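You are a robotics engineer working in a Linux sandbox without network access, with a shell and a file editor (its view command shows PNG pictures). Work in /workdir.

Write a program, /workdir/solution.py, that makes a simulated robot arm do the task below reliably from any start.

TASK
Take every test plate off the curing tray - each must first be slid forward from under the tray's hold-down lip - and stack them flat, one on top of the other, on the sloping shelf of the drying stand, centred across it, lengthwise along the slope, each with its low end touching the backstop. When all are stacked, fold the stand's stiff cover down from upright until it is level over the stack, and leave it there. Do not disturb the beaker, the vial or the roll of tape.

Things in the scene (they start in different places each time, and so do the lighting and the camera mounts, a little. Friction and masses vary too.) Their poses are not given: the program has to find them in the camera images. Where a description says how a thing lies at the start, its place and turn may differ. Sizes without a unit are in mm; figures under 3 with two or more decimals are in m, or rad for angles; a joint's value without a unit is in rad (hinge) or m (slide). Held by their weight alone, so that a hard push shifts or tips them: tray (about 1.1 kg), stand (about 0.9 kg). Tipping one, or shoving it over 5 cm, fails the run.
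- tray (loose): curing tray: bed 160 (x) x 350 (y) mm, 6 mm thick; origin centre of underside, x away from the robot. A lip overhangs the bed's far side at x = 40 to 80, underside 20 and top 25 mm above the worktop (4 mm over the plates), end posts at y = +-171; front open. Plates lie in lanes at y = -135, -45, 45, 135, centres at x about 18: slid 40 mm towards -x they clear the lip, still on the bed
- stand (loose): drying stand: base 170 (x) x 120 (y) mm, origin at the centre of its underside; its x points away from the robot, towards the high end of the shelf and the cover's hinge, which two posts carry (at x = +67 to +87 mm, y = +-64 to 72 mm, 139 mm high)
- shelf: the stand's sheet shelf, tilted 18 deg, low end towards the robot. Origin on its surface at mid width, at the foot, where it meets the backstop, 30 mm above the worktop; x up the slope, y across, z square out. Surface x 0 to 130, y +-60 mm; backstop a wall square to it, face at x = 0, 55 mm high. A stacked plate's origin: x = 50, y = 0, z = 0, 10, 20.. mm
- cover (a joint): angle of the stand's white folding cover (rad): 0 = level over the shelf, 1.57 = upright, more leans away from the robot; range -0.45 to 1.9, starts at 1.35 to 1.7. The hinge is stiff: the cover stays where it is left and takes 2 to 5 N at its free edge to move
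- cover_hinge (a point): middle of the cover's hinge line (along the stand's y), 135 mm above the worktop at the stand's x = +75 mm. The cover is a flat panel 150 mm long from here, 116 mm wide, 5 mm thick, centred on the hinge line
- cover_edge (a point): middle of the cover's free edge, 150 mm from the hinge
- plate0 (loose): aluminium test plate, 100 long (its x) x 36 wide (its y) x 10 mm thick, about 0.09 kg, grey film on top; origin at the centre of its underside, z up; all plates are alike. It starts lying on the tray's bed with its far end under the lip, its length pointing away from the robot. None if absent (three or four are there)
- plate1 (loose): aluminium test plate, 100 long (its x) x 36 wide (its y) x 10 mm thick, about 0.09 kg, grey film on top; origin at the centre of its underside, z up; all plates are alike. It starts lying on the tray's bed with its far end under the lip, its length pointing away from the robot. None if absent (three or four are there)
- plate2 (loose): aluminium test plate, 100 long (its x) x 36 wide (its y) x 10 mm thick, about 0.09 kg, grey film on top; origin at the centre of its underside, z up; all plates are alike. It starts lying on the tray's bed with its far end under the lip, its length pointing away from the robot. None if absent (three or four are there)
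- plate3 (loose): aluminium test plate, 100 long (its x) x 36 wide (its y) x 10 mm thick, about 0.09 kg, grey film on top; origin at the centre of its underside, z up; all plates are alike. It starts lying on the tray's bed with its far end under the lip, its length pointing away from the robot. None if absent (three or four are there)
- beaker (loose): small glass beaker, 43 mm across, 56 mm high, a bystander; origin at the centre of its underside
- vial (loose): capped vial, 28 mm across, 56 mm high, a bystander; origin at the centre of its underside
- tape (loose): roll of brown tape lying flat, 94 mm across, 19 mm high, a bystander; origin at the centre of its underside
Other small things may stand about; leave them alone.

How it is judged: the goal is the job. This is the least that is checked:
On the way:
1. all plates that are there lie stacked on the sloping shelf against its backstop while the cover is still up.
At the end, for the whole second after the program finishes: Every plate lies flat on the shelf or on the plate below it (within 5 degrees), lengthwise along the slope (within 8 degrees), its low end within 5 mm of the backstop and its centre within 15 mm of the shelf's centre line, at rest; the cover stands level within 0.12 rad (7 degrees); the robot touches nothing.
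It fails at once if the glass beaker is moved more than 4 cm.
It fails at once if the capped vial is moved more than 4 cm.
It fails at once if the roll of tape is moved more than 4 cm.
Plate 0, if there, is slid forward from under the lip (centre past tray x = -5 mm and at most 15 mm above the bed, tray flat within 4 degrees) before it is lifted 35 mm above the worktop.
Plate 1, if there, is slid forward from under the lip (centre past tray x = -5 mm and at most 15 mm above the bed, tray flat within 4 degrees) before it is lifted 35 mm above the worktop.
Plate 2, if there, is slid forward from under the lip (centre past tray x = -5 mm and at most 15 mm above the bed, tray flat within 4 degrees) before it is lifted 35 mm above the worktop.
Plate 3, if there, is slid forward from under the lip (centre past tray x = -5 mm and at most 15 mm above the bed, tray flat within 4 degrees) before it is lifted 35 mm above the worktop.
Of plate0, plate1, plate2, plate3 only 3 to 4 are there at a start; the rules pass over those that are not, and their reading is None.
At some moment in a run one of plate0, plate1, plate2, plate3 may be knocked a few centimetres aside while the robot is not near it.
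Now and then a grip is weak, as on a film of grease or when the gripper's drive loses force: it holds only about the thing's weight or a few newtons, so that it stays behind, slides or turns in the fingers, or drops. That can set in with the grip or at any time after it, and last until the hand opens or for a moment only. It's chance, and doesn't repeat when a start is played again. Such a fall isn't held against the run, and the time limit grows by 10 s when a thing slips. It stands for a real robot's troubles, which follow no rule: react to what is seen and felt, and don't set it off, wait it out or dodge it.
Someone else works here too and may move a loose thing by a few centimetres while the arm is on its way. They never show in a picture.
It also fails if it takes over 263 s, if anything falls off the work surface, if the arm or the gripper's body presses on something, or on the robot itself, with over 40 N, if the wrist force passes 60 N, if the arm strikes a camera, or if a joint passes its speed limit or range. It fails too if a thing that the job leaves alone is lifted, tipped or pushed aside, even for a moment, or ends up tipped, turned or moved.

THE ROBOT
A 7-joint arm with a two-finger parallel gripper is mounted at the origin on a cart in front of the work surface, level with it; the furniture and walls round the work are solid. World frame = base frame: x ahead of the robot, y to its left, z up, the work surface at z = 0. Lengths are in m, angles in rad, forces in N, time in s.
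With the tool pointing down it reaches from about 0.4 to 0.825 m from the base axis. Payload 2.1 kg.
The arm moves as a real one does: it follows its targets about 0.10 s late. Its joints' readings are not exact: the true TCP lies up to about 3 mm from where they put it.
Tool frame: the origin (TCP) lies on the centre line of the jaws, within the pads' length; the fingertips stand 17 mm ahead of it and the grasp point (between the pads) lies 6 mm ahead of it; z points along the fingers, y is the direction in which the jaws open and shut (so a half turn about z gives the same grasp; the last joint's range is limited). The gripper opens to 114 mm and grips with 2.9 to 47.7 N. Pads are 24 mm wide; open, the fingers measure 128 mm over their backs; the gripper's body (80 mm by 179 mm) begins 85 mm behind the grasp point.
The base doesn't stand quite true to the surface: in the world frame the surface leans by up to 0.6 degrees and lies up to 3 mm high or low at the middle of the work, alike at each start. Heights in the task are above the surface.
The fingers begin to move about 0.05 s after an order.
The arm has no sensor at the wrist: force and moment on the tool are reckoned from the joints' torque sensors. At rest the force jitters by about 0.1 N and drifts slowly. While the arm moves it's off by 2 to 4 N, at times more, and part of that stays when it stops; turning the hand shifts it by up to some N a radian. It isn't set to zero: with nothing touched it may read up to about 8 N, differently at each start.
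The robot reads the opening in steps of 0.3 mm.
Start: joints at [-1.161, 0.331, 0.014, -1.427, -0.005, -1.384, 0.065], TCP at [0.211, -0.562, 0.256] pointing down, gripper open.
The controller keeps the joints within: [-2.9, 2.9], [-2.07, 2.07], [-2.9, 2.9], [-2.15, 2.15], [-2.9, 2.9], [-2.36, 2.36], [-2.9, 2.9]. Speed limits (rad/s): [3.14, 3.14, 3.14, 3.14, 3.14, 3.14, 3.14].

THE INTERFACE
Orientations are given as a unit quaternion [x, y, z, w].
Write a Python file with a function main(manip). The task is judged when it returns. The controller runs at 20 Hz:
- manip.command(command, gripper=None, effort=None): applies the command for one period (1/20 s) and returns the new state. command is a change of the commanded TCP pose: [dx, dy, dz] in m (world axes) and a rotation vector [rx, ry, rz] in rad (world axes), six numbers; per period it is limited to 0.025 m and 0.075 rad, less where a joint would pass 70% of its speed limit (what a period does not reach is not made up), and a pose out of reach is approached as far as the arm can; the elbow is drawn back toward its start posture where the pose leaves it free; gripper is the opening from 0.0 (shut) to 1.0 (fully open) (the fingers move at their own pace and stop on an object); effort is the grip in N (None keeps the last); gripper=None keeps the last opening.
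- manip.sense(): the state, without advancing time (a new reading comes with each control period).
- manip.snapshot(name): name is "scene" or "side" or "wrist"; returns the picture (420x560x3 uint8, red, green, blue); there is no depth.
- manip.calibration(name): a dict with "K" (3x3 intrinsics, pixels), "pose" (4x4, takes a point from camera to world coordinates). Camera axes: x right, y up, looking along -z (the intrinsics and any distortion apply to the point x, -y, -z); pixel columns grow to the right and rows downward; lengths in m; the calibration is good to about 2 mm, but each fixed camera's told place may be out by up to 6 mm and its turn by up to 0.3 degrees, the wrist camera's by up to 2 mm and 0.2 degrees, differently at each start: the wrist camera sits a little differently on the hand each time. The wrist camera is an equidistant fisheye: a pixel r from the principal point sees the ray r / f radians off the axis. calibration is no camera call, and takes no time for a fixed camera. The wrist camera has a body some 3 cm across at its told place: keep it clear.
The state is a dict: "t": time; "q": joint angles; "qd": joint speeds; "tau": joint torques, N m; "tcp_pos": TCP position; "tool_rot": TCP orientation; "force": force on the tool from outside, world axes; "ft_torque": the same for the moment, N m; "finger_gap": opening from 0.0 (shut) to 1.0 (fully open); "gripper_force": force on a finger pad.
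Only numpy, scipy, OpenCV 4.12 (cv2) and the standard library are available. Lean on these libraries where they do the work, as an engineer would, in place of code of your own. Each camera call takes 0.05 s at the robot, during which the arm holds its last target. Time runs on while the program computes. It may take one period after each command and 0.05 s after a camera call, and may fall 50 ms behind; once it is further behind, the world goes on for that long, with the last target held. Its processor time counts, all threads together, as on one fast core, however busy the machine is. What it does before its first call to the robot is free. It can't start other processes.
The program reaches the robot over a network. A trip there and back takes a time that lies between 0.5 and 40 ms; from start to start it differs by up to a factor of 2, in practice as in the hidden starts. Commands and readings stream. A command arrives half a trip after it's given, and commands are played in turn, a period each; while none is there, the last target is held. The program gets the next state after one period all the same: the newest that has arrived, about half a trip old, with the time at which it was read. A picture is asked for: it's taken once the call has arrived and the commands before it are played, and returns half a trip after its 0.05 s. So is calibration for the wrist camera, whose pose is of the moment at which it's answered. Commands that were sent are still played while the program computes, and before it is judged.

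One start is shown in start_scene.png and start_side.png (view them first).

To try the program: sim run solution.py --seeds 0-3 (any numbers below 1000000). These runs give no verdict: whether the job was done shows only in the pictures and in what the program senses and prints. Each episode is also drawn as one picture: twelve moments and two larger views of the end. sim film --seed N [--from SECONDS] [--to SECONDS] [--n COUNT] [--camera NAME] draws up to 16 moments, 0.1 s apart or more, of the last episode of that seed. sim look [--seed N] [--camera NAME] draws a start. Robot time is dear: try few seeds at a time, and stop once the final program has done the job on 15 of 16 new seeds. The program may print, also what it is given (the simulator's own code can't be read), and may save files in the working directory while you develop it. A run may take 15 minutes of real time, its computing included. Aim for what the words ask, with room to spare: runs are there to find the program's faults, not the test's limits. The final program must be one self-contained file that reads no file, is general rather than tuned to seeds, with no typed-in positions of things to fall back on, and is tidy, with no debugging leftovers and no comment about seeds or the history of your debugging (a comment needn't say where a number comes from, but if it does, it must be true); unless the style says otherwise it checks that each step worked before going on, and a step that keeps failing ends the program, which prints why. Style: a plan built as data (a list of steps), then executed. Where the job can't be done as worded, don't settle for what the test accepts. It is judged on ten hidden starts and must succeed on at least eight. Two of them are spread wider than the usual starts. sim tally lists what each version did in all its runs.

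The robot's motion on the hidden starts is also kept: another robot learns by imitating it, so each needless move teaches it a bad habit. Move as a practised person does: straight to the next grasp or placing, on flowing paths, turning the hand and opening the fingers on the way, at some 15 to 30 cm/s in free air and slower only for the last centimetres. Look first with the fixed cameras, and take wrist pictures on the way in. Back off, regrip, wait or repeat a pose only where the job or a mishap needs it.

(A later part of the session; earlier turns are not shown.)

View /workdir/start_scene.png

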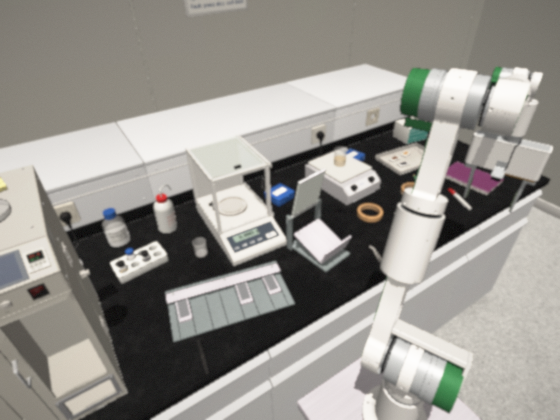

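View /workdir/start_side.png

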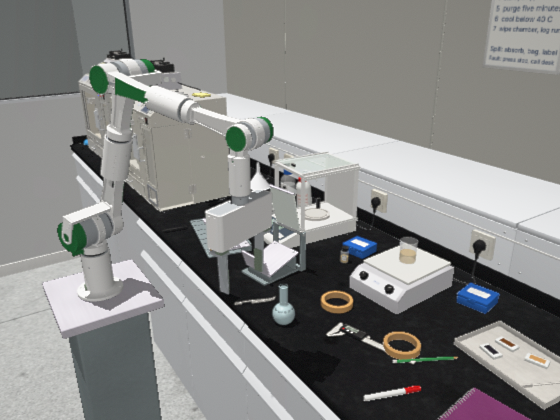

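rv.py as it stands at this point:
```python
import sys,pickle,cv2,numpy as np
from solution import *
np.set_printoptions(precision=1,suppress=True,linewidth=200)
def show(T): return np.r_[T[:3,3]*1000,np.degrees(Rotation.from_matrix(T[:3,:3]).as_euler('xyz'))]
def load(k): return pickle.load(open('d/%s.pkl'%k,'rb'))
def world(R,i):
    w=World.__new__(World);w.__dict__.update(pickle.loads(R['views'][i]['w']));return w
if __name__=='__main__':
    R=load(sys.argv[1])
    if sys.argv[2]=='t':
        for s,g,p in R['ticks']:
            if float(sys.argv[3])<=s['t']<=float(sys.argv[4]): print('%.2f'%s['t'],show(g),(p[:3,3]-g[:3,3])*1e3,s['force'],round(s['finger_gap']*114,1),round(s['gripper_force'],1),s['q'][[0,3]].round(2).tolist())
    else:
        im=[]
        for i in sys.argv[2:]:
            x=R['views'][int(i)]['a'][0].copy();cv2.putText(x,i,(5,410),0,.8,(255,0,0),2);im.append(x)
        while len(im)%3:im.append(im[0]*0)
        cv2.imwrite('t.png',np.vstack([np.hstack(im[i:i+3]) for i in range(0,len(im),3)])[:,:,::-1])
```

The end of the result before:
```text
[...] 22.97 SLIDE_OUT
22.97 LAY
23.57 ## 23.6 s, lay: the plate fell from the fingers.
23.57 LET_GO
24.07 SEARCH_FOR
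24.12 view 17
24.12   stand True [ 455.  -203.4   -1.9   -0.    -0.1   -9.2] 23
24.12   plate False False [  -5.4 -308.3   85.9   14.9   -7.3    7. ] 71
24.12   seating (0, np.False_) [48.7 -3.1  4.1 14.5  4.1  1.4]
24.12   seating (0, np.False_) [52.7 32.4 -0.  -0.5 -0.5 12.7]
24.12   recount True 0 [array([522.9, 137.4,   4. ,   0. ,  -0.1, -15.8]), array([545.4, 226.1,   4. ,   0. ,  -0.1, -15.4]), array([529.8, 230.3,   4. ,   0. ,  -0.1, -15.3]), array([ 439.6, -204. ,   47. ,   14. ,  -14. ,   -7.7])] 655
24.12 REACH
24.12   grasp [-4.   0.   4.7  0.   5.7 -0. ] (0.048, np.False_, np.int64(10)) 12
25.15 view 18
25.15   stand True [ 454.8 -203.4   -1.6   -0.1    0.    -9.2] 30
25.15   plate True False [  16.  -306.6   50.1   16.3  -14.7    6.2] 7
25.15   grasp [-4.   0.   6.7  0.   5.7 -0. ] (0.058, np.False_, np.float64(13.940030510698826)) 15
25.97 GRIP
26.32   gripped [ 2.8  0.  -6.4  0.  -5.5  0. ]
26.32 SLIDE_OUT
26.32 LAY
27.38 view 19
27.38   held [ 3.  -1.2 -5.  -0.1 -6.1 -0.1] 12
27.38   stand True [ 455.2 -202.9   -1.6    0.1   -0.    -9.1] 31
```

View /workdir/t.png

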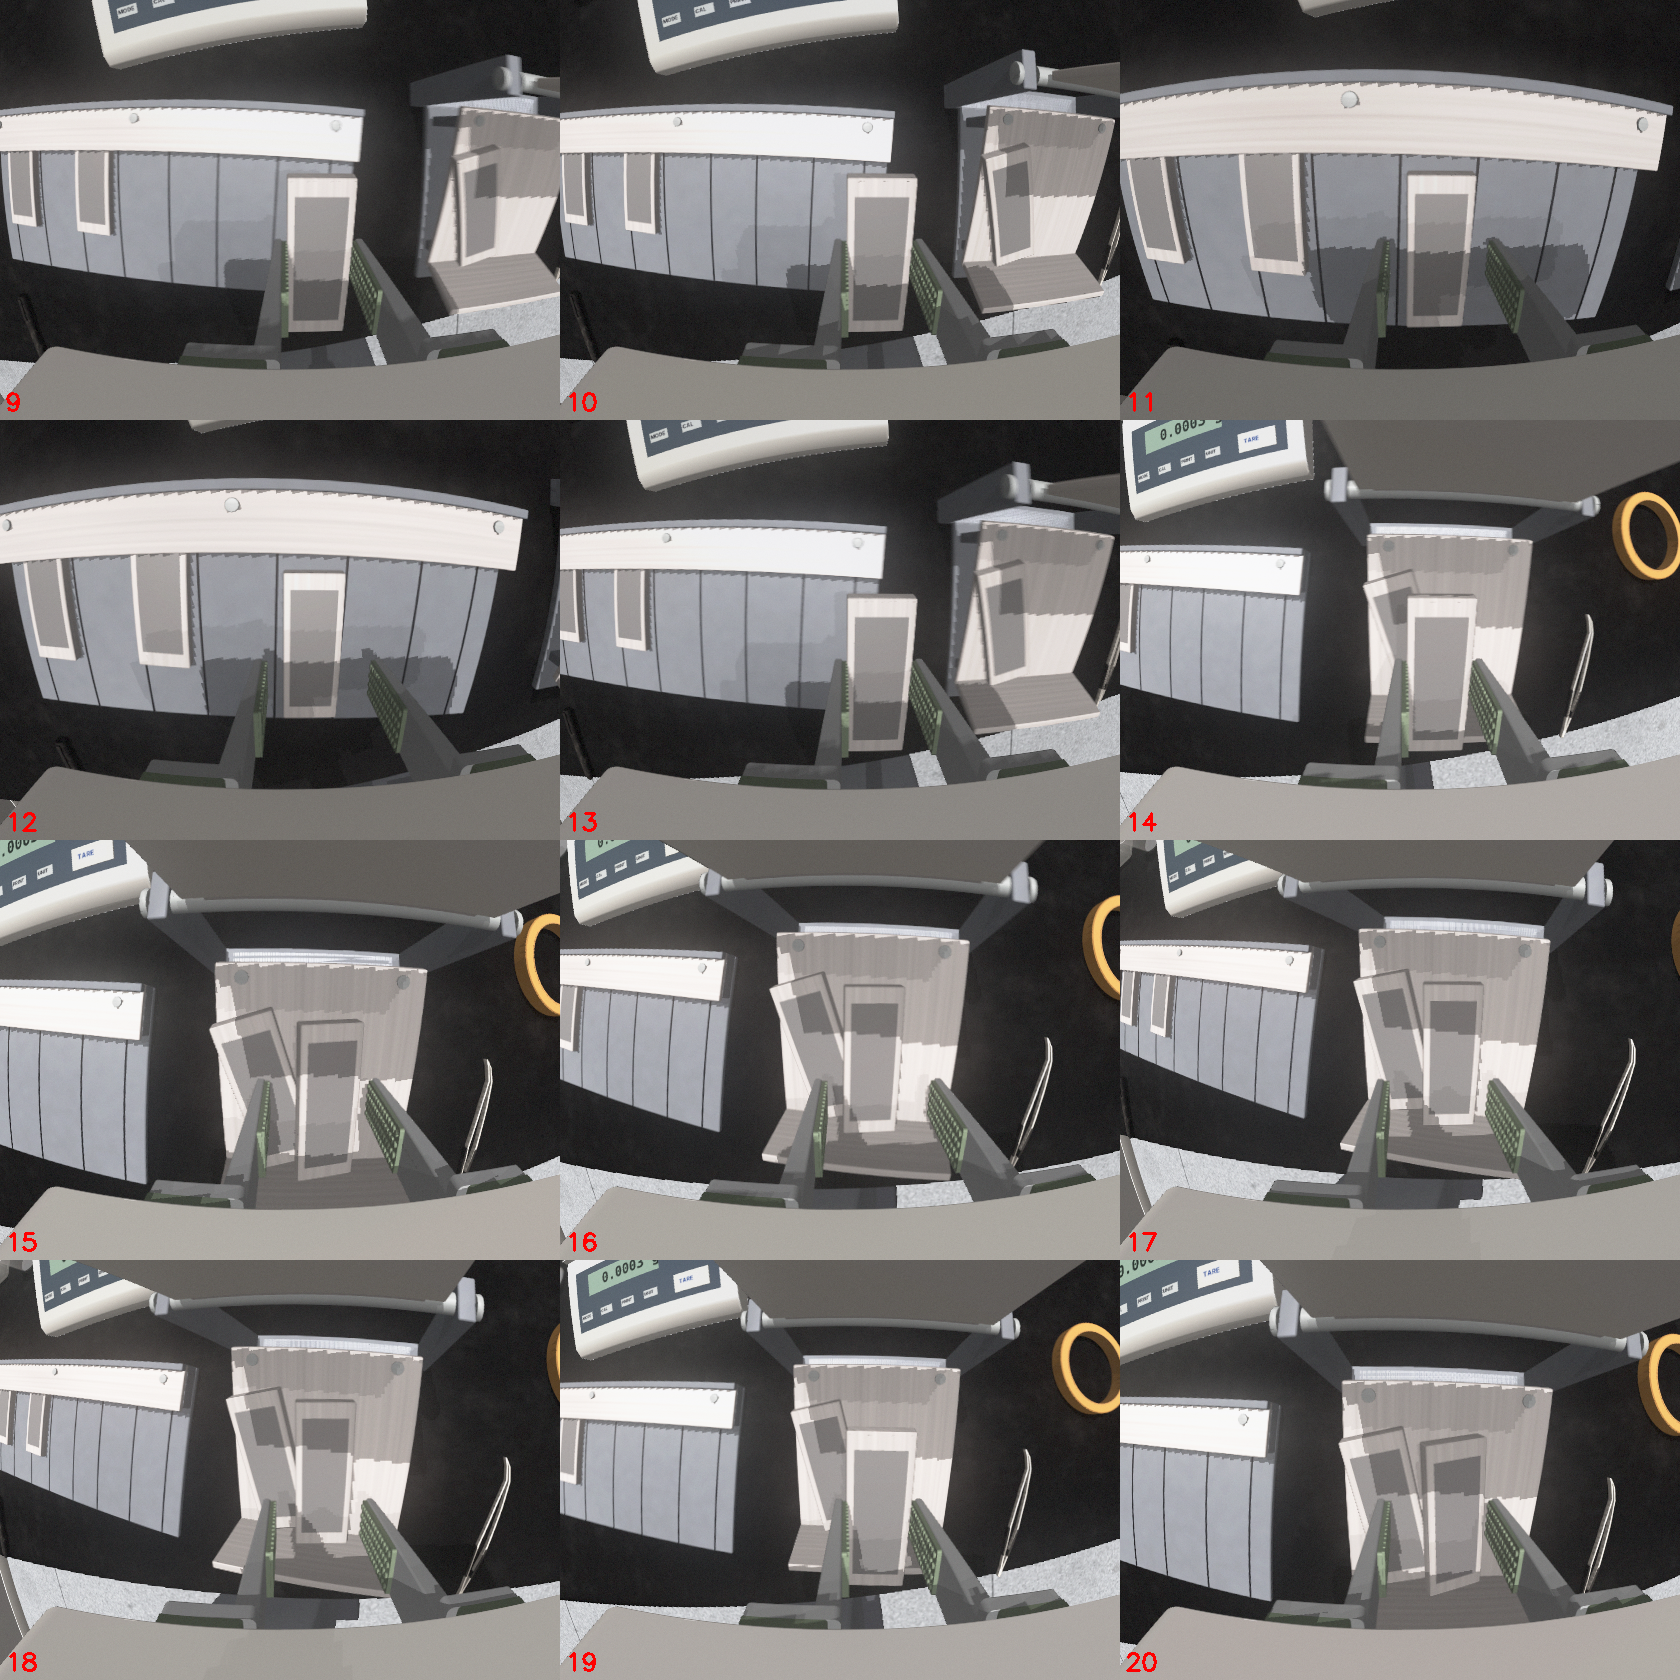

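```bash
cd /workdir; for r in r2041 r2042; do echo == $r; awk '$1>18 && $1<50' d/$r.txt | grep -v -E "tray True|plate True True|stand True|LET_GO|SLIDE|neat None" | sed 's/np\.//g; s/array//g; s/  */ /g' | cut -c1-230; done; python3 rv.py r2041 $(awk '$2=="view" && $1>18.5{print $3}' d/r2041.txt | head -12); cp t.png t1.png; python3 rv.py r2042 $(awk '$2=="view" && $1>23{print $3}' d/r2042.txt | head -15)
```

View /workdir/t1.png

View /workdir/t.png

```text
== r2041
18.12 view 12
18.12 held [-1. 0.9 -3.3 0. -0.5 0.1] 11
18.12 seating (0, True_) [50.6 2.4 -0.3 0. -0.2 0.6]
18.12 neat True 7
18.77 view 13
18.77 ## 18.8 s, lay: the plate has slipped in the fingers.
19.12 SEARCH_FOR
19.19 view 14
19.19 recount False 1 [([ 482. , -211.7, 2.6, 0. , 0. , 10.4]), ([ 460.9, -125.9, 2.6, 0. , 0. , 11. ]), ([410.7, -38.8, 2.4, -0. , 1.1, 10.2])] 598
20.48 view 15
20.48 plate False True [-20.5 46.1 5.8 -0. 1. 0.6] 66
20.48 seating (4, False_) [ 26.5 -25.6 36.1 4.2 30.9 9.2]
20.48 recount True 1 [([ 483.1, -213.8, 1.5, 0. , 0. , 10.3]), ([ 462.1, -127.9, 1.4, 0. , 0. , 10.9]), ([557.1, 202.7, 70.9, 1.4, 13.1, 4.3])] 656
20.48 REACH
20.48 grasp [-32. -0. 6.5 0. -14.3 0. ] (0.058, False_, 47) 11
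21.71 view 16
21.71 plate True False [162.2 263.1 77. 4.7 15.2 -5.6] 11
21.71 grasp [-32. 0. 6.5 -0. -14.3 0. ] (0.058, False_, float64(65.24222426436921)) 11
22.51 GRIP
22.86 gripped [ 28.6 0. -13.3 0. 14.3 0. ]
22.86 LAY
23.82 view 17
23.82 held [ 28.3 -0.1 -14. -0.3 14.4 -1.4] 10
24.62 landed [55. 0.1 10.7 0.2 -0.2 -0.2] [ 0.1 -0.7 4.3]
24.62 PUSH_HOME
25.53 view 18
25.53 seating (1, True_) [50.5 -2.6 8.6 0. -0. -0.8]
25.53 neat True 7
25.53 REACH
25.53 grasp [0. 0. 3.5 0. 0. 0. ] (0.058, False_, 0) 3
25.63 ## 25.6 s, reach: a finger landed on something.
25.68 SEARCH_FOR
25.75 view 19
25.75 tray False [439.9 -82.8 -4.5 -0. 0. 9.5] 2
25.75 seating (1, False_) [50.7 -1.9 8.8 4.2 0.8 -0.8]
25.75 recount True 2 [([ 483.1, -213.8, 1.5, 0. , 0. , 10.3]), ([581.7, 230.8, 52.7, 4.5, -17.4, -7.9])] 707
25.75 REACH
25.75 grasp [0. 0. 3.5 0. 0. 0. ] (0.058, False_, 0) 3
26.73 GRIP
27.08 gripped [ 24.7 0. -14.1 0. 15.1 0. ]
27.08 ## INJECT 2 ('drop', 20)
27.08 LAY
27.85 view 20
27.85 held [ 21.3 -0.8 -13.1 -0.7 13.6 -2.8] 7
28.80 landed [52.6 1.7 17.2 0.1 -0. 0.1] [-0.5 -0.2 -0.7]
28.80 PUSH_HOME
29.56 view 21
29.56 seating (1, True_) [50.6 0. 10.1 0.1 -0.7 -0.4]
29.56 neat False 4
29.56 ## 29.6 s, push_home: the plate is not seated against the backstop.
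29.61 SEARCH_FOR
29.67 view 22
29.67 tray False [439.9 -82.8 -4.5 -0. 0. 9.5] 0
29.67 plate True False [189.7 288.4 57.4 4.1 -18.1 -16. ] 11
29.67 seating (1, True_) [50.5 0.6 9.1 3.9 0.1 -0.4]
29.67 recount False 2 [([ 483.1, -213.8, 1.5, 0. , 0. , 10.3]), ([579.5, 232.9, 52.7, 4.1, -18.1, -6.5])] 551
31.33 view 23
31.33 plate True False [190.2 288. 55.5 4.8 -16.7 -16.1] 11
31.33 seating (1, False_) [49.8 0.6 6.8 4.4 1.5 -0.6]
31.33 recount True 2 [([ 483.2, -213.4, 1.3, 0. , -0. , 10.3]), ([580.3, 233. , 50.8, 4.6, -16.6, -6.7])] 583
31.33 REACH
31.33 grasp [-0. -0. 3.5 0. 0. 0. ] (0.058, False_, 0) 4
32.32 view 24
32.32 plate True False [189.2 287.6 55.3 2.6 -15.2 -16.2] 7
32.32 grasp [-4. 0. 3.5 0. 0. 0. ] (0.058, False_, 4) 0
32.77 view 25
32.77 plate True False [188.8 287.6 56. 2. -15.7 -16. ] 11
32.77 grasp [-4. 0. 3.5 0. 0. 0. ] (0.058, False_, 4) 4
33.58 GRIP
33.92 gripped [ 3.3 0. -2.5 0. 0. 0. ]
33.92 LAY
34.02 landed [49. 0.9 6.9 1.6 2.1 -0.4] [-0.1 -0.7 3.2]
34.02 PUSH_HOME
34.58 view 26
34.58 seating (1, True_) [50.4 1.8 11.6 0.1 -1. -0.1]
34.58 neat False 7
34.58 ## 34.6 s, push_home: the plate is not seated against the backstop.
34.63 SEARCH_FOR
34.70 view 27
34.70 tray False [440. -82.4 -4.7 -0. -0. 9.5] 1
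34.70 plate True False [189.4 289.1 57.4 2. -17.3 -16. ] 11
34.70 seating (1, True_) [49.3 1.9 9.7 1.8 0.8 -0.3]
34.70 recount False 2 [([ 483.2, -213.4, 1.3, 0. , -0. , 10.3]), ([579.3, 234. , 52.7, 2. , -17.3, -6.5])] 635
36.48 view 28
36.48 plate True False [190.5 290.5 55.2 4.5 -16.2 -15.8] 11
36.48 seating (1, False_) [49. 2.5 6.3 4.1 1.9 -0.2]
36.48 seating (3, False_) [61.4 6.3 27.9 19.2 3.6 -0.3]
36.48 recount True 1 [([ 483.2, -214.1, 1. , 0. , 0. , 10.3]), ([579.9, 234.8, 50.1, 4.3, -16. , -6.3]), ([585.5, 238.1, 74.5, 19.4, -14.3, -6.4])] 567
36.48 REACH
36.48 grasp [ 0. 0. 6.5 0. -14.3 -0. ] (0.058, False_, 15) 7
37.62 view 29
37.62 plate True False [190.1 289.3 55.3 -1.7 -15.7 -15.6] 12
37.62 plate True False [190.1 289.4 55.2 -1.2 -15.6 -15.6] 11
37.62 grasp [-4. 0. 3.5 0. 0. 0. ] (0.058, False_, 4) 4
38.25 view 30
38.25 plate True False [189.8 289.6 57.3 0.1 -16.8 -15.9] 11
38.25 plate True False [189.8 289.6 57.3 0.1 -16.8 -15.9] 8
38.25 grasp [0. 0. 3.5 0. 0. 0. ] (0.058, False_, 0) 3
39.07 GRIP
39.42 gripped [-1.1 0. -4.1 0. 0.1 0. ]
39.42 LAY
39.52 landed [49.4 5.5 7.8 -0.1 1.1 -0. ] [-1. 0.6 3.6]
39.52 PUSH_HOME
40.08 view 31
40.08 seating (1, False_) [49.5 8.6 9.5 0.1 0.2 -0.1]
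40.08 neat False 8
40.08 ## 40.1 s, push_home: the plate is not seated against the backstop.
40.13 SEARCH_FOR
40.20 view 32
40.20 tray False [439.9 -83.1 -5. 0. 0. 9.5] 0
40.20 plate True False [191.6 296.3 57.9 2.3 -17.3 -15.9] 11
40.20 plate True False [191.6 296.3 57.9 2.2 -17.2 -15.9] 11
40.20 recount False 1 [([ 483.2, -214.1, 1. , 0. , 0. , 10.3]), ([580.1, 240.8, 52.9, 2.3, -17.2, -6.4]), ([580.1, 240.8, 52.8, 2.2, -17.2, -6.4])] 591
41.99 view 33
41.99 plate True False [192.7 297.5 55.2 5. -16. -15.7] 7
41.99 plate True False [192.7 297.5 55.2 5. -16. -15.7] 11
41.99 seating (2, False_) [61.1 11.5 17. 14.1 2.7 -0.1]
41.99 recount True 1 [([ 483.1, -214.5, 0.8, 0. , 0. , 10.3]), ([580.8, 241.7, 49.8, 5. , -16. , -6.2]), ([589.2, 243. , 64.4, 14.3, -15.3, -6.3])] 579
41.99 REACH
41.99 grasp [-14. 0. 3.5 0. 0. 0. ] (0.058, False_, 14) 7
43.04 view 34
43.04 plate True False [192.4 296.9 56.1 3.8 -15.9 -15.6] 12
43.04 plate True False [192.5 296.9 56.3 4.2 -16.5 -15.6] 11
43.04 grasp [0. 0. 5.5 0. 0. 0. ] (0.058, False_, 8) 11
43.52 view 35
43.52 plate True False [191.7 296.9 56.9 1.6 -15.3 -15.6] 12
43.52 plate True False [191.7 296.9 56.9 1.7 -15.3 -15.6] 11
43.52 grasp [-4. -0. 3.5 0. 0. 0. ] (0.058, False_, 4) 4
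44.34 GRIP
44.69 gripped [ 3.6 0. -3.8 0. 0.1 0. ]
44.69 LAY
45.51 view 36
45.51 held [ 4.2 0.7 -2.7 -0. -2.2 0.1] 10
46.46 landed [53.3 3.4 10.3 0.2 -0.1 0.6] [-1.2 -0.9 5.7]
46.46 PUSH_HOME
47.27 view 37
47.27 seating (1, True_) [49.6 5.3 9.8 0. 0.3 -0.1]
47.27 neat True 7
47.27 REACH
47.27 grasp [0. 0. 3.5 0. 0. 0. ] (0.058, False_, float64(41.96989579083259)) 11
47.79 view 38
47.79 plate True False [191.2 293.3 56.8 1.6 -16.6 -15.7] 11
47.79 grasp [ 0. -0. 3.5 0. 0. 0. ] (0.058, False_, 0) 4
48.60 GRIP
48.95 gripped [-0.2 0. -3.6 0. 0. 0. ]
48.95 LAY
49.71 view 39
49.71 held [-0. 0.7 -2.3 -0. -1.3 0. ] 7
== r2042
18.24 view 11
18.24 grasp [0. 0. 3.5 0. 0. 0. ] (0.058, False_, int64(0)) 4
19.14 view 12
19.14 grasp [ 0. -0. 3.5 0. 0. 0. ] (0.058, False_, int64(0)) 4
19.97 GRIP
20.32 gripped [-0.9 0. -5.7 0. 0.2 0. ]
21.02 view 13
21.02 held [-1. -1.2 -4.6 0. 0.2 0. ] 8
21.02 ## INJECT 1 ('drop', 60)
21.02 LAY
22.28 view 14
22.28 held [-0.6 -1.1 -3.7 0.1 -0.5 0.1] 7
22.28 seating (0, True_) [49.6 1.3 -1.7 0.3 -0.7 -0.4]
22.28 neat True 8
22.95 view 15
22.95 held [-10.6 -1. -27.1 0.1 8.2 -0.8] 8
23.05 ## 23.1 s, lay: the plate fell from the fingers.
23.45 SEARCH_FOR
23.52 view 16
23.52 plate False True [ 13.7 -376. 109.5 -0.4 -17.4 -2.2] 3
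23.52 seating (4, False_) [29.8 10.4 35.2 3.8 31.6 -1.2]
23.52 recount True 1 [([530.5, 236.9, 4.7, -0. , 0. , -5.5]), ([539.9, 324.6, 4.8, -0. , 0. , -8.3]), ([ 458.8, -172.8, 70.6, 4.2, 13.6, -11.2])] 591
23.52 REACH
23.52 grasp [-14. 0. 6.5 0. -14.3 -0. ] (0.058, False_, int64(29)) 11
24.68 view 17
24.68 plate True False [ 1.5 -367.3 72.5 7.9 14.5 -3.6] 11
24.68 grasp [-22. 0. 6.5 0. -14.3 -0. ] (0.058, False_, float64(37.20135666873377)) 11
25.48 GRIP
25.83 gripped [ 19.9 0. -11.3 0. 14.2 0. ]
25.83 LAY
26.84 view 18
26.84 held [ 19.9 -0.6 -12.5 -0. 15.2 -0. ] 11
27.09 ## 27.1 s, lay: the plate met something above its place.
29.49 SEARCH_FOR
29.56 view 19
29.56 plate True False [ 30.3 -378.7 46.7 9.3 -14.5 -2.5] 72
29.56 seating (0, True_) [48.4 1.4 -2.7 0.8 1.5 -0.1]
29.56 recount False 1 [([529.9, 238.9, 2.7, 0. , -0. , -5.5]), ([539.3, 326.6, 2.8, 0. , -0. , -8.3]), ([ 485.2, -185.1, 43.3, 9.4, -14.5, -10.2])] 659
31.05 view 20
31.05 plate True False [ 31.4 -376.7 41.8 5.5 -18.2 -2.5] 11
31.05 seating (0, False_) [50.2 2.1 -2.2 5.4 -0. 0. ]
31.05 seating (0, False_) [65.4 1.8 -3.2 4.2 -4.9 0.4]
31.05 recount True 0 [([530.9, 236. , 5.5, -0. , 0. , -5.5]), ([540.3, 323.6, 5.5, -0. , 0. , -8.3]), ([464.8, -36.8, -0.3, 0. , 0. , 67.4]), ([ 487.2, -186.3, 41.5, 5.3, -18.2, -10.2])] 539
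31.05 REACH
31.05 grasp [-0. 0. 5.7 0. 1.1 -0. ] (0.058, False_, int64(8)) 11
32.06 view 21
32.06 plate True False [ -10.3 -232. -0.1 -0. 0. 75.2] 16
32.06 plate True False [ 32. -377.2 39.5 3.7 -16.3 -2.6] 12
32.06 grasp [ 0. -0. 8.5 -0. -14.3 0. ] (0.048, False_, float64(37.81831412818763)) 11
32.63 view 22
32.63 plate True False [ -10.8 -233.5 0. -0. -0. 75.2] 16
32.63 plate True False [ 31.6 -376.7 40.3 5.6 -16.3 -2.6] 11
32.63 grasp [ 0. -0. 5.7 -0. 1.1 -0. ] (0.048, False_, float64(15.491363237557525)) 11
33.46 GRIP
33.91 ## 33.9 s, grip: the fingers closed to 3 mm, not on a plate's width.
34.46 SEARCH_FOR
34.52 view 23
34.52 tray False [506.6 191.3 -0.4 -0. 0. -7.7] 3
34.52 plate True False [ -10.5 -233.3 -0.1 -0. -0. 75.2] 12
34.52 plate True False [ 30.5 -363.7 40. 0.8 -16. -2.2] 71
34.52 seating (0, False_) [48.6 15.2 -1.9 0.8 2.1 0.1]
34.52 recount True 0 [([530.9, 236. , 5.5, -0. , 0. , -5.5]), ([540.3, 323.6, 5.5, -0. , 0. , -8.3]), ([464.9, -38.5, -0.3, 0. , 0. , 67.5]), ([ 488.1, -173.2, 39.8, 0.7, -16. , -9.9])] 607
34.52 REACH
34.52 grasp [ 0. 0. 3.7 -0. 1.1 0. ] (0.058, False_, int64(0)) 3
35.62 view 24
35.62 plate True False [ -10.5 -231.4 -0.1 0. 0. 75.3] 11
35.62 plate True False [ 30.7 -363.5 39.9 1.2 -15.7 -2.6] 11
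35.62 grasp [-0. 0. 5.7 -0. 1.1 -0. ] (0.058, False_, int64(8)) 11
36.44 GRIP
36.79 gripped [ 0.2 0. -9.6 0. -1.3 0. ]
36.79 LAY
37.76 view 25
37.76 held [ 1.4 -1.2 -7.3 -0. -3.5 -0. ] 8
38.86 landed [52.4 0.3 1.7 -0.1 0. -0.1] [0.5 0.6 0.6]
38.86 PUSH_HOME
39.62 view 26
39.62 seating (0, True_) [49.5 -0.7 -0.5 0. -0.1 -0.1]
39.62 neat True 8
39.62 REACH
39.62 grasp [ 0. -0. 3.7 -0. 1.1 -0. ] (0.058, False_, int64(0)) 7
41.03 view 27
41.03 plate True False [ -10.8 -229.3 -0.2 0. 0. 74.7] 15
41.03 grasp [0. 0. 3.5 0. 0. 0. ] (0.058, False_, int64(0)) 7
42.08 view 28
42.08 tray False [504.7 189.7 1.4 -0. -0.1 -6.9] 0
42.08 plate True False [ -9.4 -227.4 -0.4 0. -0. 74.5] 19
42.08 grasp [-0. 0. 3.5 0. 0. 0. ] (0.058, False_, int64(0)) 7
42.83 GRIP
43.38 ## 43.4 s, grip: the fingers closed to 2 mm, not on a plate's width.
43.92 SEARCH_FOR
43.99 view 29
43.99 tray False [504.7 189.7 1.4 -0. -0.1 -6.9] 0
43.99 stand False [ 499.5 -190.2 -0.8 -0.2 -0.1 -9.6] 3
43.99 plate True False [ -34. -226.2 -4. -2.3 -0.5 74.6] 83
43.99 recount True 1 [([528.3, 234.7, 7.3, -0.1, -0.1, -4.7]), ([536.5, 322.5, 7.3, -0.1, -0.1, -7.5]), ([444.6, -29.5, -1.4, -4.8, 0.7, 67.7])] 674
43.99 REACH
43.99 grasp [ 0. -0. 5.5 0. 0. 0. ] (0.058, False_, float64(12.017221312154762)) 19
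45.21 view 30
45.21 tray False [504.7 189.7 1.4 -0. -0.1 -6.9] 2
45.21 plate False False [ -33.3 -224.8 -2.9 -4.7 0.6 74.6] 80
45.21 ## 45.2 s, reach: the plate is not where it was.
45.34 SEARCH_FOR
45.40 view 31
45.40 tray False [504.7 189.7 1.4 -0. -0.1 -6.9] 0
45.40 stand False [ 499.5 -190.2 -0.8 -0.2 -0.1 -9.6] 0
45.40 plate True False [ -37.3 -224.5 -0.3 0. -0. 73.8] 19
45.40 recount True 1 [([528.3, 234.7, 7.3, -0.1, -0.1, -4.7]), ([536.5, 322.5, 7.3, -0.1, -0.1, -7.5]), ([440.7, -28.7, 1.3, -0. , 0. , 66.9])] 657
45.40 REACH
45.40 grasp [0. 0. 3.5 0. 0. 0. ] (0.058, False_, int64(0)) 8
46.37 view 32
46.37 tray False [504.7 189.7 1.4 -0. -0.1 -6.9] 0
46.37 plate True False [ -37.3 -225.7 -3. 0.5 0.2 73.7] 19
46.37 grasp [0. 0. 3.5 0. 0. 0. ] (0.058, False_, int64(0)) 7
47.12 GRIP
47.47 gripped [-1.4 0. -5.2 0. 0.1 0. ]
47.47 LAY
48.73 view 33
48.73 held [-2. -1.1 -6. 0. -0.2 0.1] 10
48.73 seating (0, True_) [50.4 -1.4 -2.8 0.2 -0.5 -0.4]
48.73 neat True 7
49.62 view 34
49.62 held [-2.3 -1.2 -6.8 -0. 0.5 0. ] 11
```

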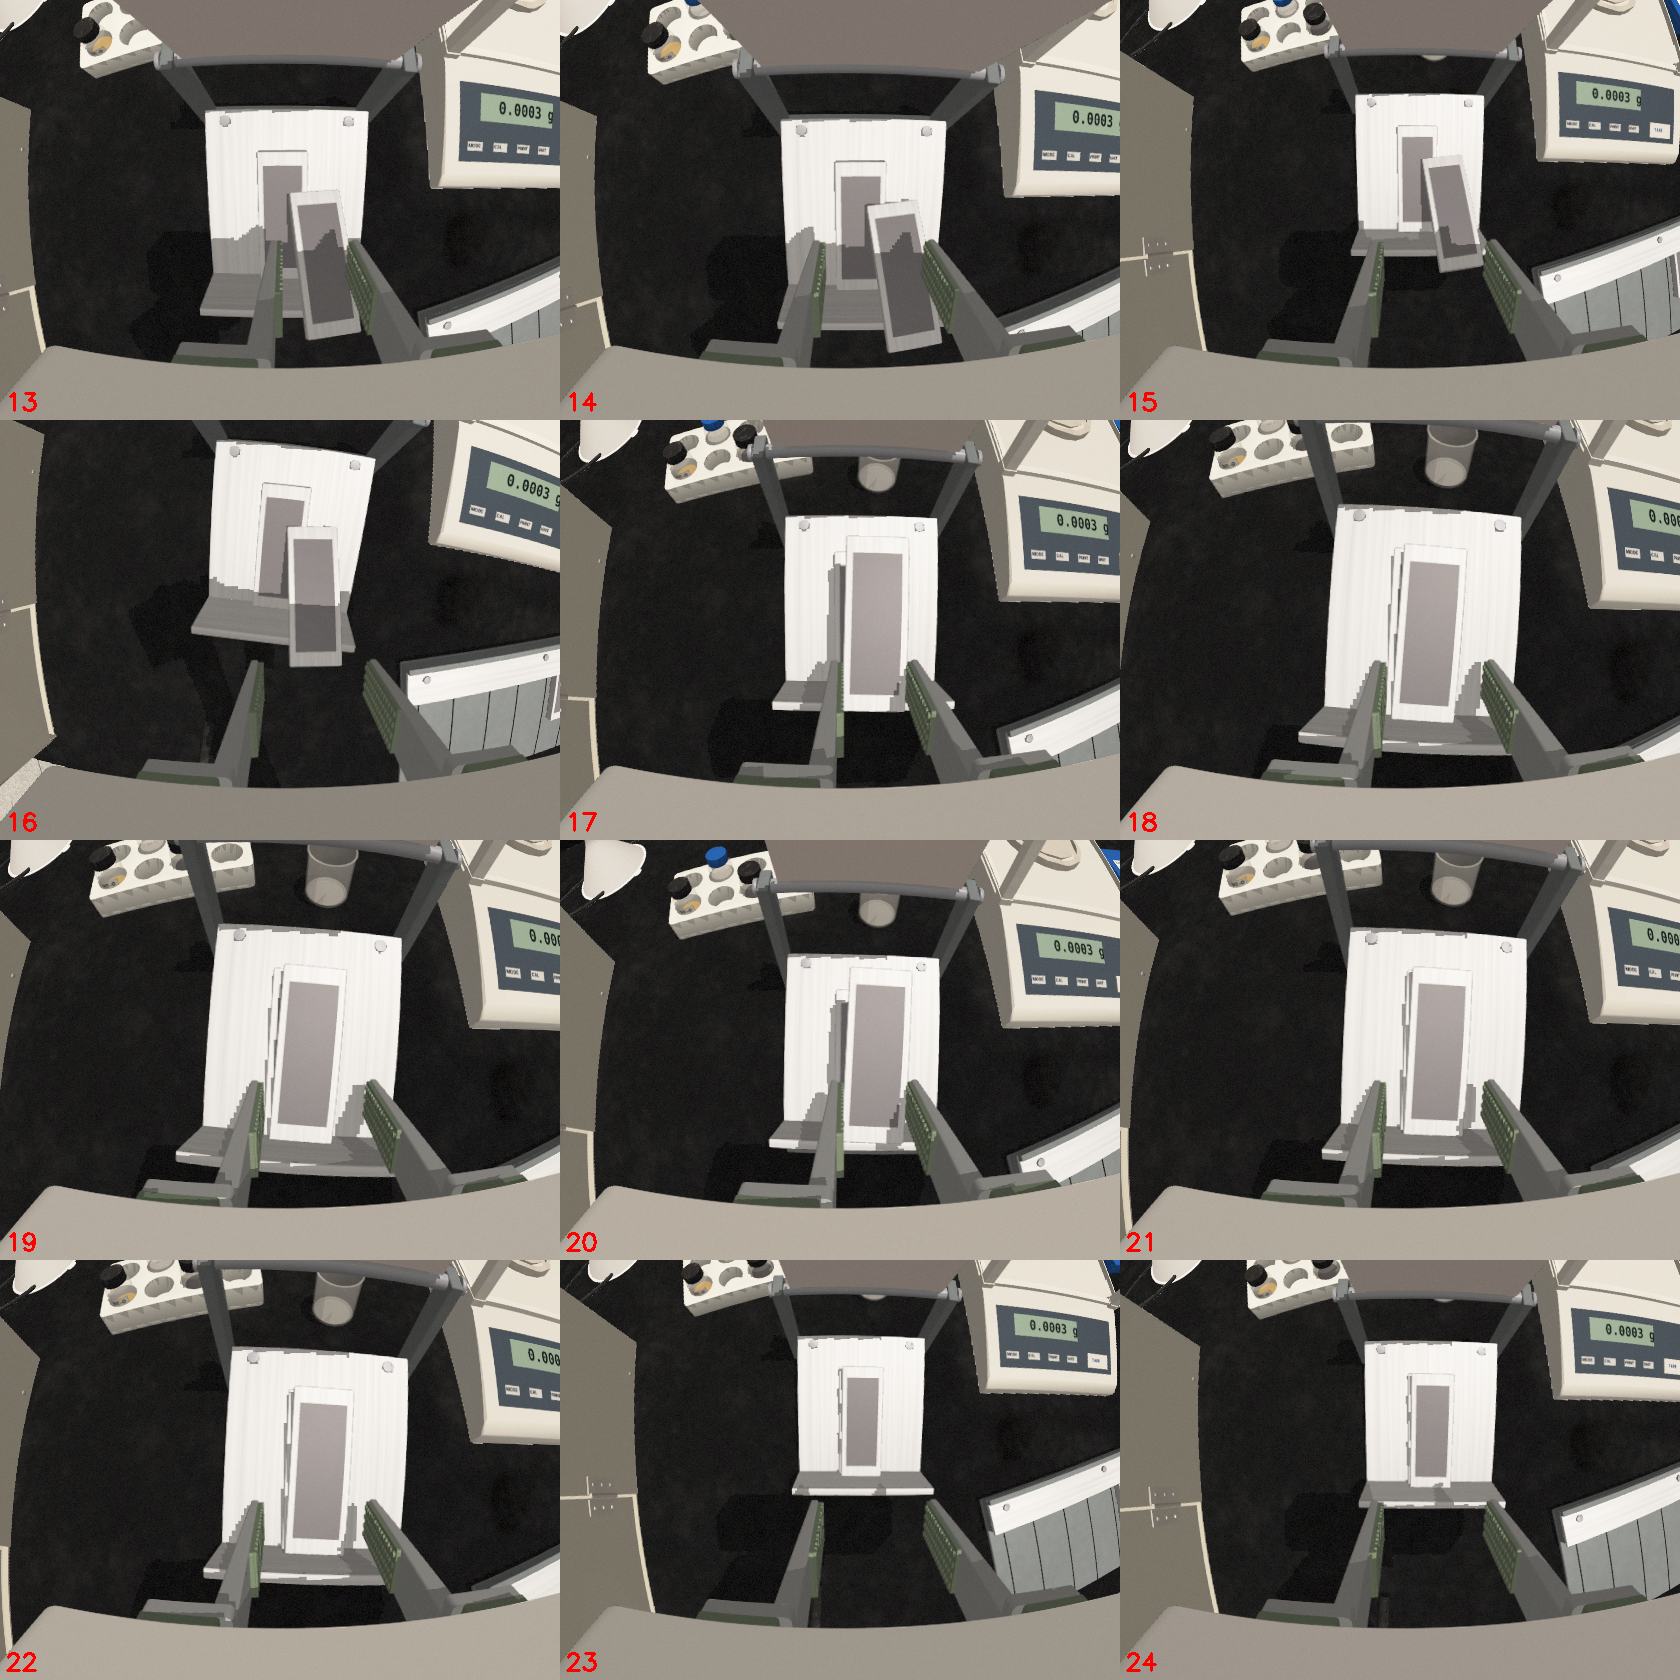

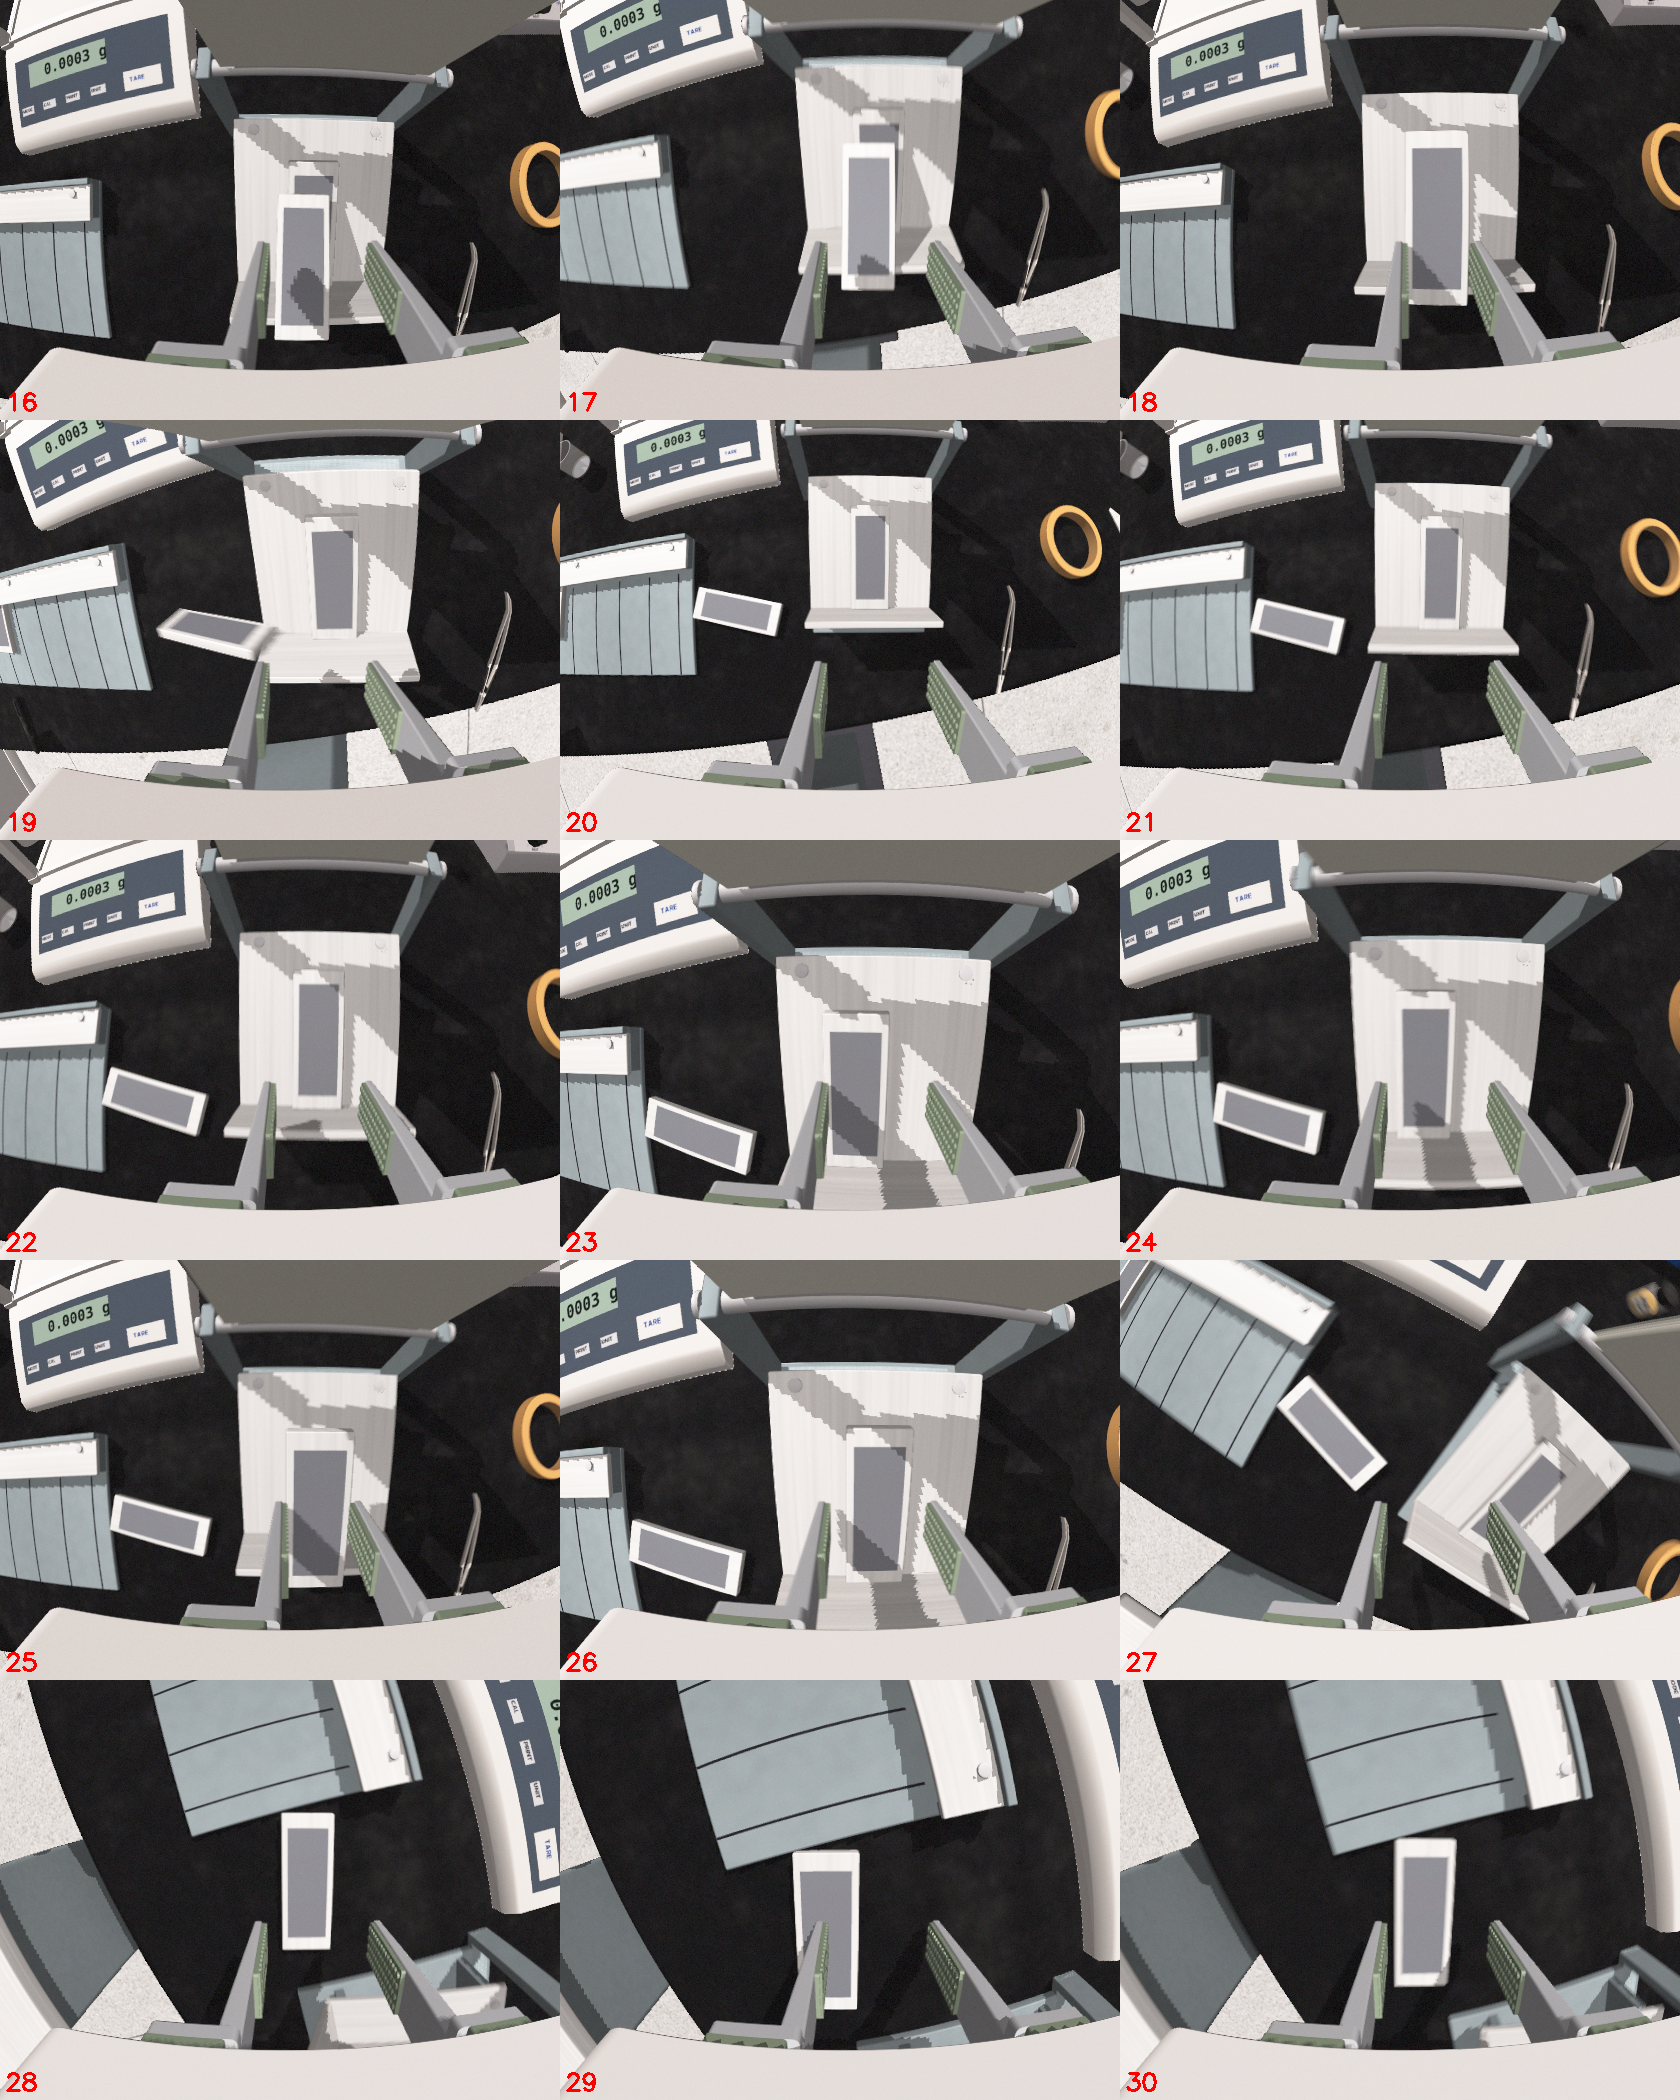

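```bash
cd /workdir; python3 rv.py r2042 t 42.3 43.2 | cut -c1-130; python3 rv.py r2042 t 33.1 33.8 | cut -c1-130;  python3 rv.py r2042 t 19.6 20.4 | cut -c1-130; grep -E "gripped" -B3 d/r2042.txt | grep gripped
```

```text
42.33 [467.5 -35.9  20.6  -0.1  -0.   67.6] [-1.5 -4.7 11.1] [ 0.4  5.  -0.2] 58.0 0.0 [0.27, -1.97]
42.38 [467.8 -35.2  17.5  -0.1  -0.   67.6] [-0.8 -2.6  9.6] [ 0.3  4.4 -0.6] 58.0 0.0 [0.27, -1.97]
42.42 [467.9 -35.   15.   -0.1  -0.   67.6] [-0.1 -0.2  8.2] [ 2.2  4.7 -0.2] 58.0 0.0 [0.27, -1.98]
42.48 [468.  -34.9  12.7  -0.1  -0.   67.6] [0.4 0.7 7.4] [ 1.6  4.2 -0.2] 58.0 0.0 [0.27, -1.98]
42.52 [468.  -34.9  10.4  -0.1  -0.   67.6] [0.7 1.2 7. ] [ 1.   5.3 -0.2] 58.0 0.0 [0.27, -1.98]
42.58 [468.  -34.9   8.4  -0.1  -0.   67.6] [0.6 1.6 6.7] [1.3 4.1 0.2] 58.0 0.0 [0.27, -1.98]
42.62 [468.  -34.9   6.7  -0.1  -0.   67.6] [0.4 1.6 6.2] [0.9 4.7 0.5] 58.0 0.0 [0.27, -1.98]
42.67 [468.  -34.9   5.6  -0.1  -0.   67.6] [0.2 1.5 5.4] [-0.   5.9 -0.2] 58.0 0.0 [0.27, -1.98]
42.73 [468.  -34.9   4.9  -0.1  -0.   67.6] [-0.   1.4  4.5] [0.2 4.8 0.1] 58.0 0.0 [0.27, -1.99]
42.77 [468.  -34.9   4.7  -0.1  -0.   67.6] [-0.2  1.2  3.6] [0.9 4.2 1.2] 58.0 0.0 [0.26, -1.99]
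42.83 [468.  -34.9   4.6  -0.1  -0.   67.6] [-0.3  1.   3. ] [0.8 3.7 0.5] 58.0 0.0 [0.26, -1.99]
42.88 [468.  -34.9   4.6  -0.1  -0.   67.6] [-0.3  0.8  2.7] [1.4 3.8 0.1] 58.0 0.0 [0.26, -1.99]
42.92 [468.  -34.9   4.6  -0.1  -0.   67.6] [-0.3  0.7  2.6] [1.3 4.3 0.4] 55.7 0.0 [0.26, -1.99]
42.98 [468.  -34.9   4.6  -0.1  -0.   67.6] [-0.3  0.6  2.6] [1.1 4.5 0.3] 50.5 0.0 [0.26, -1.99]
43.02 [468.  -34.9   4.6  -0.1  -0.   67.6] [-0.4  0.5  2.6] [1.  4.7 0.3] 44.5 0.0 [0.26, -1.99]
43.08 [468.  -34.9   4.6  -0.1  -0.   67.6] [-0.4  0.5  2.5] [0.8 4.7 0. ] 37.9 0.0 [0.26, -1.99]
43.12 [468.  -34.9   4.6  -0.1  -0.   67.6] [-0.5  0.5  2.6] [1.  4.7 4.7] 31.0 4.7 [0.26, -1.99]
43.17 [468.  -34.9   4.6  -0.1  -0.   67.6] [-0.6  0.3  3.1] [-1.   4.5 11.2] 24.4 6.6 [0.26, -1.99]
33.11 [ 483.7 -186.8   52.4    5.5  -15.4  -10.2] [-4.1  2.6  8.9] [-2.7  1.7  0.4] 48.0 0.0 [0.3, -1.94]
33.16 [ 484.3 -186.7   50.3    5.5  -15.3  -10.2] [-4.   2.   8.9] [-3.   1.4  0.3] 48.0 0.0 [0.29, -1.94]
33.21 [ 484.9 -186.6   48.4    5.5  -15.2  -10.2] [-3.9  1.7  8.9] [-2.4  3.4 -0.1] 48.0 0.0 [0.29, -1.94]
33.26 [ 485.3 -186.5   47.     5.5  -15.2  -10.2] [-3.9  1.6  8.6] [-1.6  1.2 -1.1] 48.0 0.0 [0.28, -1.94]
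33.31 [ 485.5 -186.5   46.1    5.5  -15.2  -10.2] [-3.5  1.4  8. ] [-1.5  1.2 -1.2] 48.0 0.0 [0.27, -1.94]
33.36 [ 485.6 -186.5   45.7    5.5  -15.1  -10.2] [-3.1  1.2  7.3] [-1.8  0.2 -0.6] 48.0 0.0 [0.27, -1.94]
33.41 [ 485.7 -186.5   45.6    5.5  -15.1  -10.2] [-2.7  0.9  6.4] [-0.6  1.1 -0.5] 48.0 0.0 [0.26, -1.94]
33.46 [ 485.7 -186.5   45.5    5.5  -15.1  -10.2] [-2.5  0.7  5.6] [-0.8  1.5 -0.5] 48.0 0.0 [0.26, -1.94]
33.51 [ 485.7 -186.5   45.5    5.5  -15.1  -10.2] [-2.3  0.6  5.2] [-0.3  1.9 -1.2] 48.0 0.0 [0.26, -1.94]
33.56 [ 485.7 -186.5   45.5    5.5  -15.1  -10.2] [-2.   0.4  5.3] [-0.7  2.5 -1.3] 45.7 0.0 [0.25, -1.94]
33.61 [ 485.7 -186.5   45.5    5.5  -15.1  -10.2] [-1.6  0.4  5.6] [-0.7  1.3 -1.4] 40.5 0.0 [0.25, -1.94]
33.66 [ 485.7 -186.5   45.5    5.5  -15.1  -10.2] [-1.2  0.3  6. ] [-0.4  1.4 -1.4] 34.5 0.0 [0.25, -1.94]
33.71 [ 485.7 -186.5   45.5    5.5  -15.1  -10.2] [-1.3 -0.3  6.3] [-1.2  2.  -1.2] 27.9 0.1 [0.24, -1.94]
33.76 [ 485.7 -186.5   45.5    5.5  -15.1  -10.2] [-1.4 -1.   6.6] [-2.1  1.7 -1.7] 21.0 0.1 [0.24, -1.94]
19.62 [517.1 141.   14.6   0.    0.   -6.9] [1.6 0.9 6.6] [ 0.9  1.8 -0.2] 58.0 0.0 [0.34, -1.86]
19.67 [517.1 141.   12.4   0.    0.   -6.9] [2.4 1.3 6.8] [ 0.2  2.3 -1. ] 58.0 0.0 [0.34, -1.86]
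19.72 [517.1 141.   10.5   0.    0.   -6.9] [3.2 1.6 6.9] [ 0.2  0.5 -0.1] 58.0 0.0 [0.34, -1.86]
19.77 [517.1 141.    9.1   0.    0.   -6.9] [3.7 1.8 6.6] [ 0.2 -0.  -0.2] 58.0 0.0 [0.34, -1.86]
19.82 [517.1 141.    8.2   0.    0.   -6.9] [3.3 1.7 5.6] [ 0.9  0.4 -0.5] 58.0 0.0 [0.34, -1.86]
19.87 [517.1 141.    7.8   0.    0.   -6.9] [2.8 1.6 4.4] [ 0.9  0.8 -0. ] 58.0 0.0 [0.34, -1.86]
19.92 [517.1 141.    7.7   0.    0.   -6.9] [2.4 1.4 3.4] [ 1.6  0.3 -0. ] 58.0 0.0 [0.34, -1.86]
19.97 [517.1 141.    7.7   0.    0.   -6.9] [2.1 1.4 2.8] [ 2.   0.6 -0.7] 58.0 0.0 [0.34, -1.86]
20.02 [517.1 141.    7.7   0.    0.   -6.9] [1.8 1.4 2.5] [ 1.9  0.4 -0.2] 58.0 0.0 [0.34, -1.86]
20.07 [517.1 141.    7.7   0.    0.   -6.9] [1.6 1.5 2.4] [ 2.   0.2 -0.4] 55.7 0.0 [0.34, -1.86]
20.12 [517.1 141.    7.7   0.    0.   -6.9] [1.5 1.6 2.3] [ 2.2  0.8 -0.8] 50.5 0.0 [0.34, -1.86]
20.17 [517.1 141.    7.7   0.    0.   -6.9] [1.3 1.7 2.3] [ 2.2  0.7 -1.1] 44.5 0.0 [0.35, -1.86]
20.22 [517.1 141.    7.7   0.    0.   -6.9] [1.2 1.8 2.2] [ 2.   1.3 -1.2] 37.9 0.0 [0.35, -1.86]
20.27 [517.1 141.    7.7   0.    0.   -6.9] [1.1 1.8 2.2] [ 2.6  1.7 -1.4] 35.6 30.0 [0.35, -1.86]
20.32 [517.1 141.    7.7   0.    0.   -6.9] [1.1 1.9 2.2] [ 2.4  1.7 -1.3] 35.6 30.0 [0.35, -1.86]
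20.37 [516.7 141.    7.7   0.    0.   -6.9] [1.4 1.8 2.2] [ 2.4  1.9 -1.2] 35.6 30.0 [0.35, -1.86]
5.19   gripped [ 0.9  0.  -3.   0.  -0.   0. ]
12.99   gripped [-0.2  0.  -3.1  0.   0.1  0. ]
20.32   gripped [-0.9  0.  -5.7  0.   0.2  0. ]
25.83   gripped [ 19.9   0.  -11.3   0.   14.2   0. ]
36.79   gripped [ 0.2  0.  -9.6  0.  -1.3  0. ]
47.47   gripped [-1.4  0.  -5.2  0.   0.1  0. ]
55.13   gripped [ 5.   0.  -2.7  0.  -0.   0. ]
61.24   gripped [-0.1  0.  -6.1  0.   0.   0. ]
67.59   gripped [ 0.4  0.  -3.3  0.  -0.1  0. ]
73.78   gripped [-0.4  0.  -3.3  0.  -0.   0. ]
```

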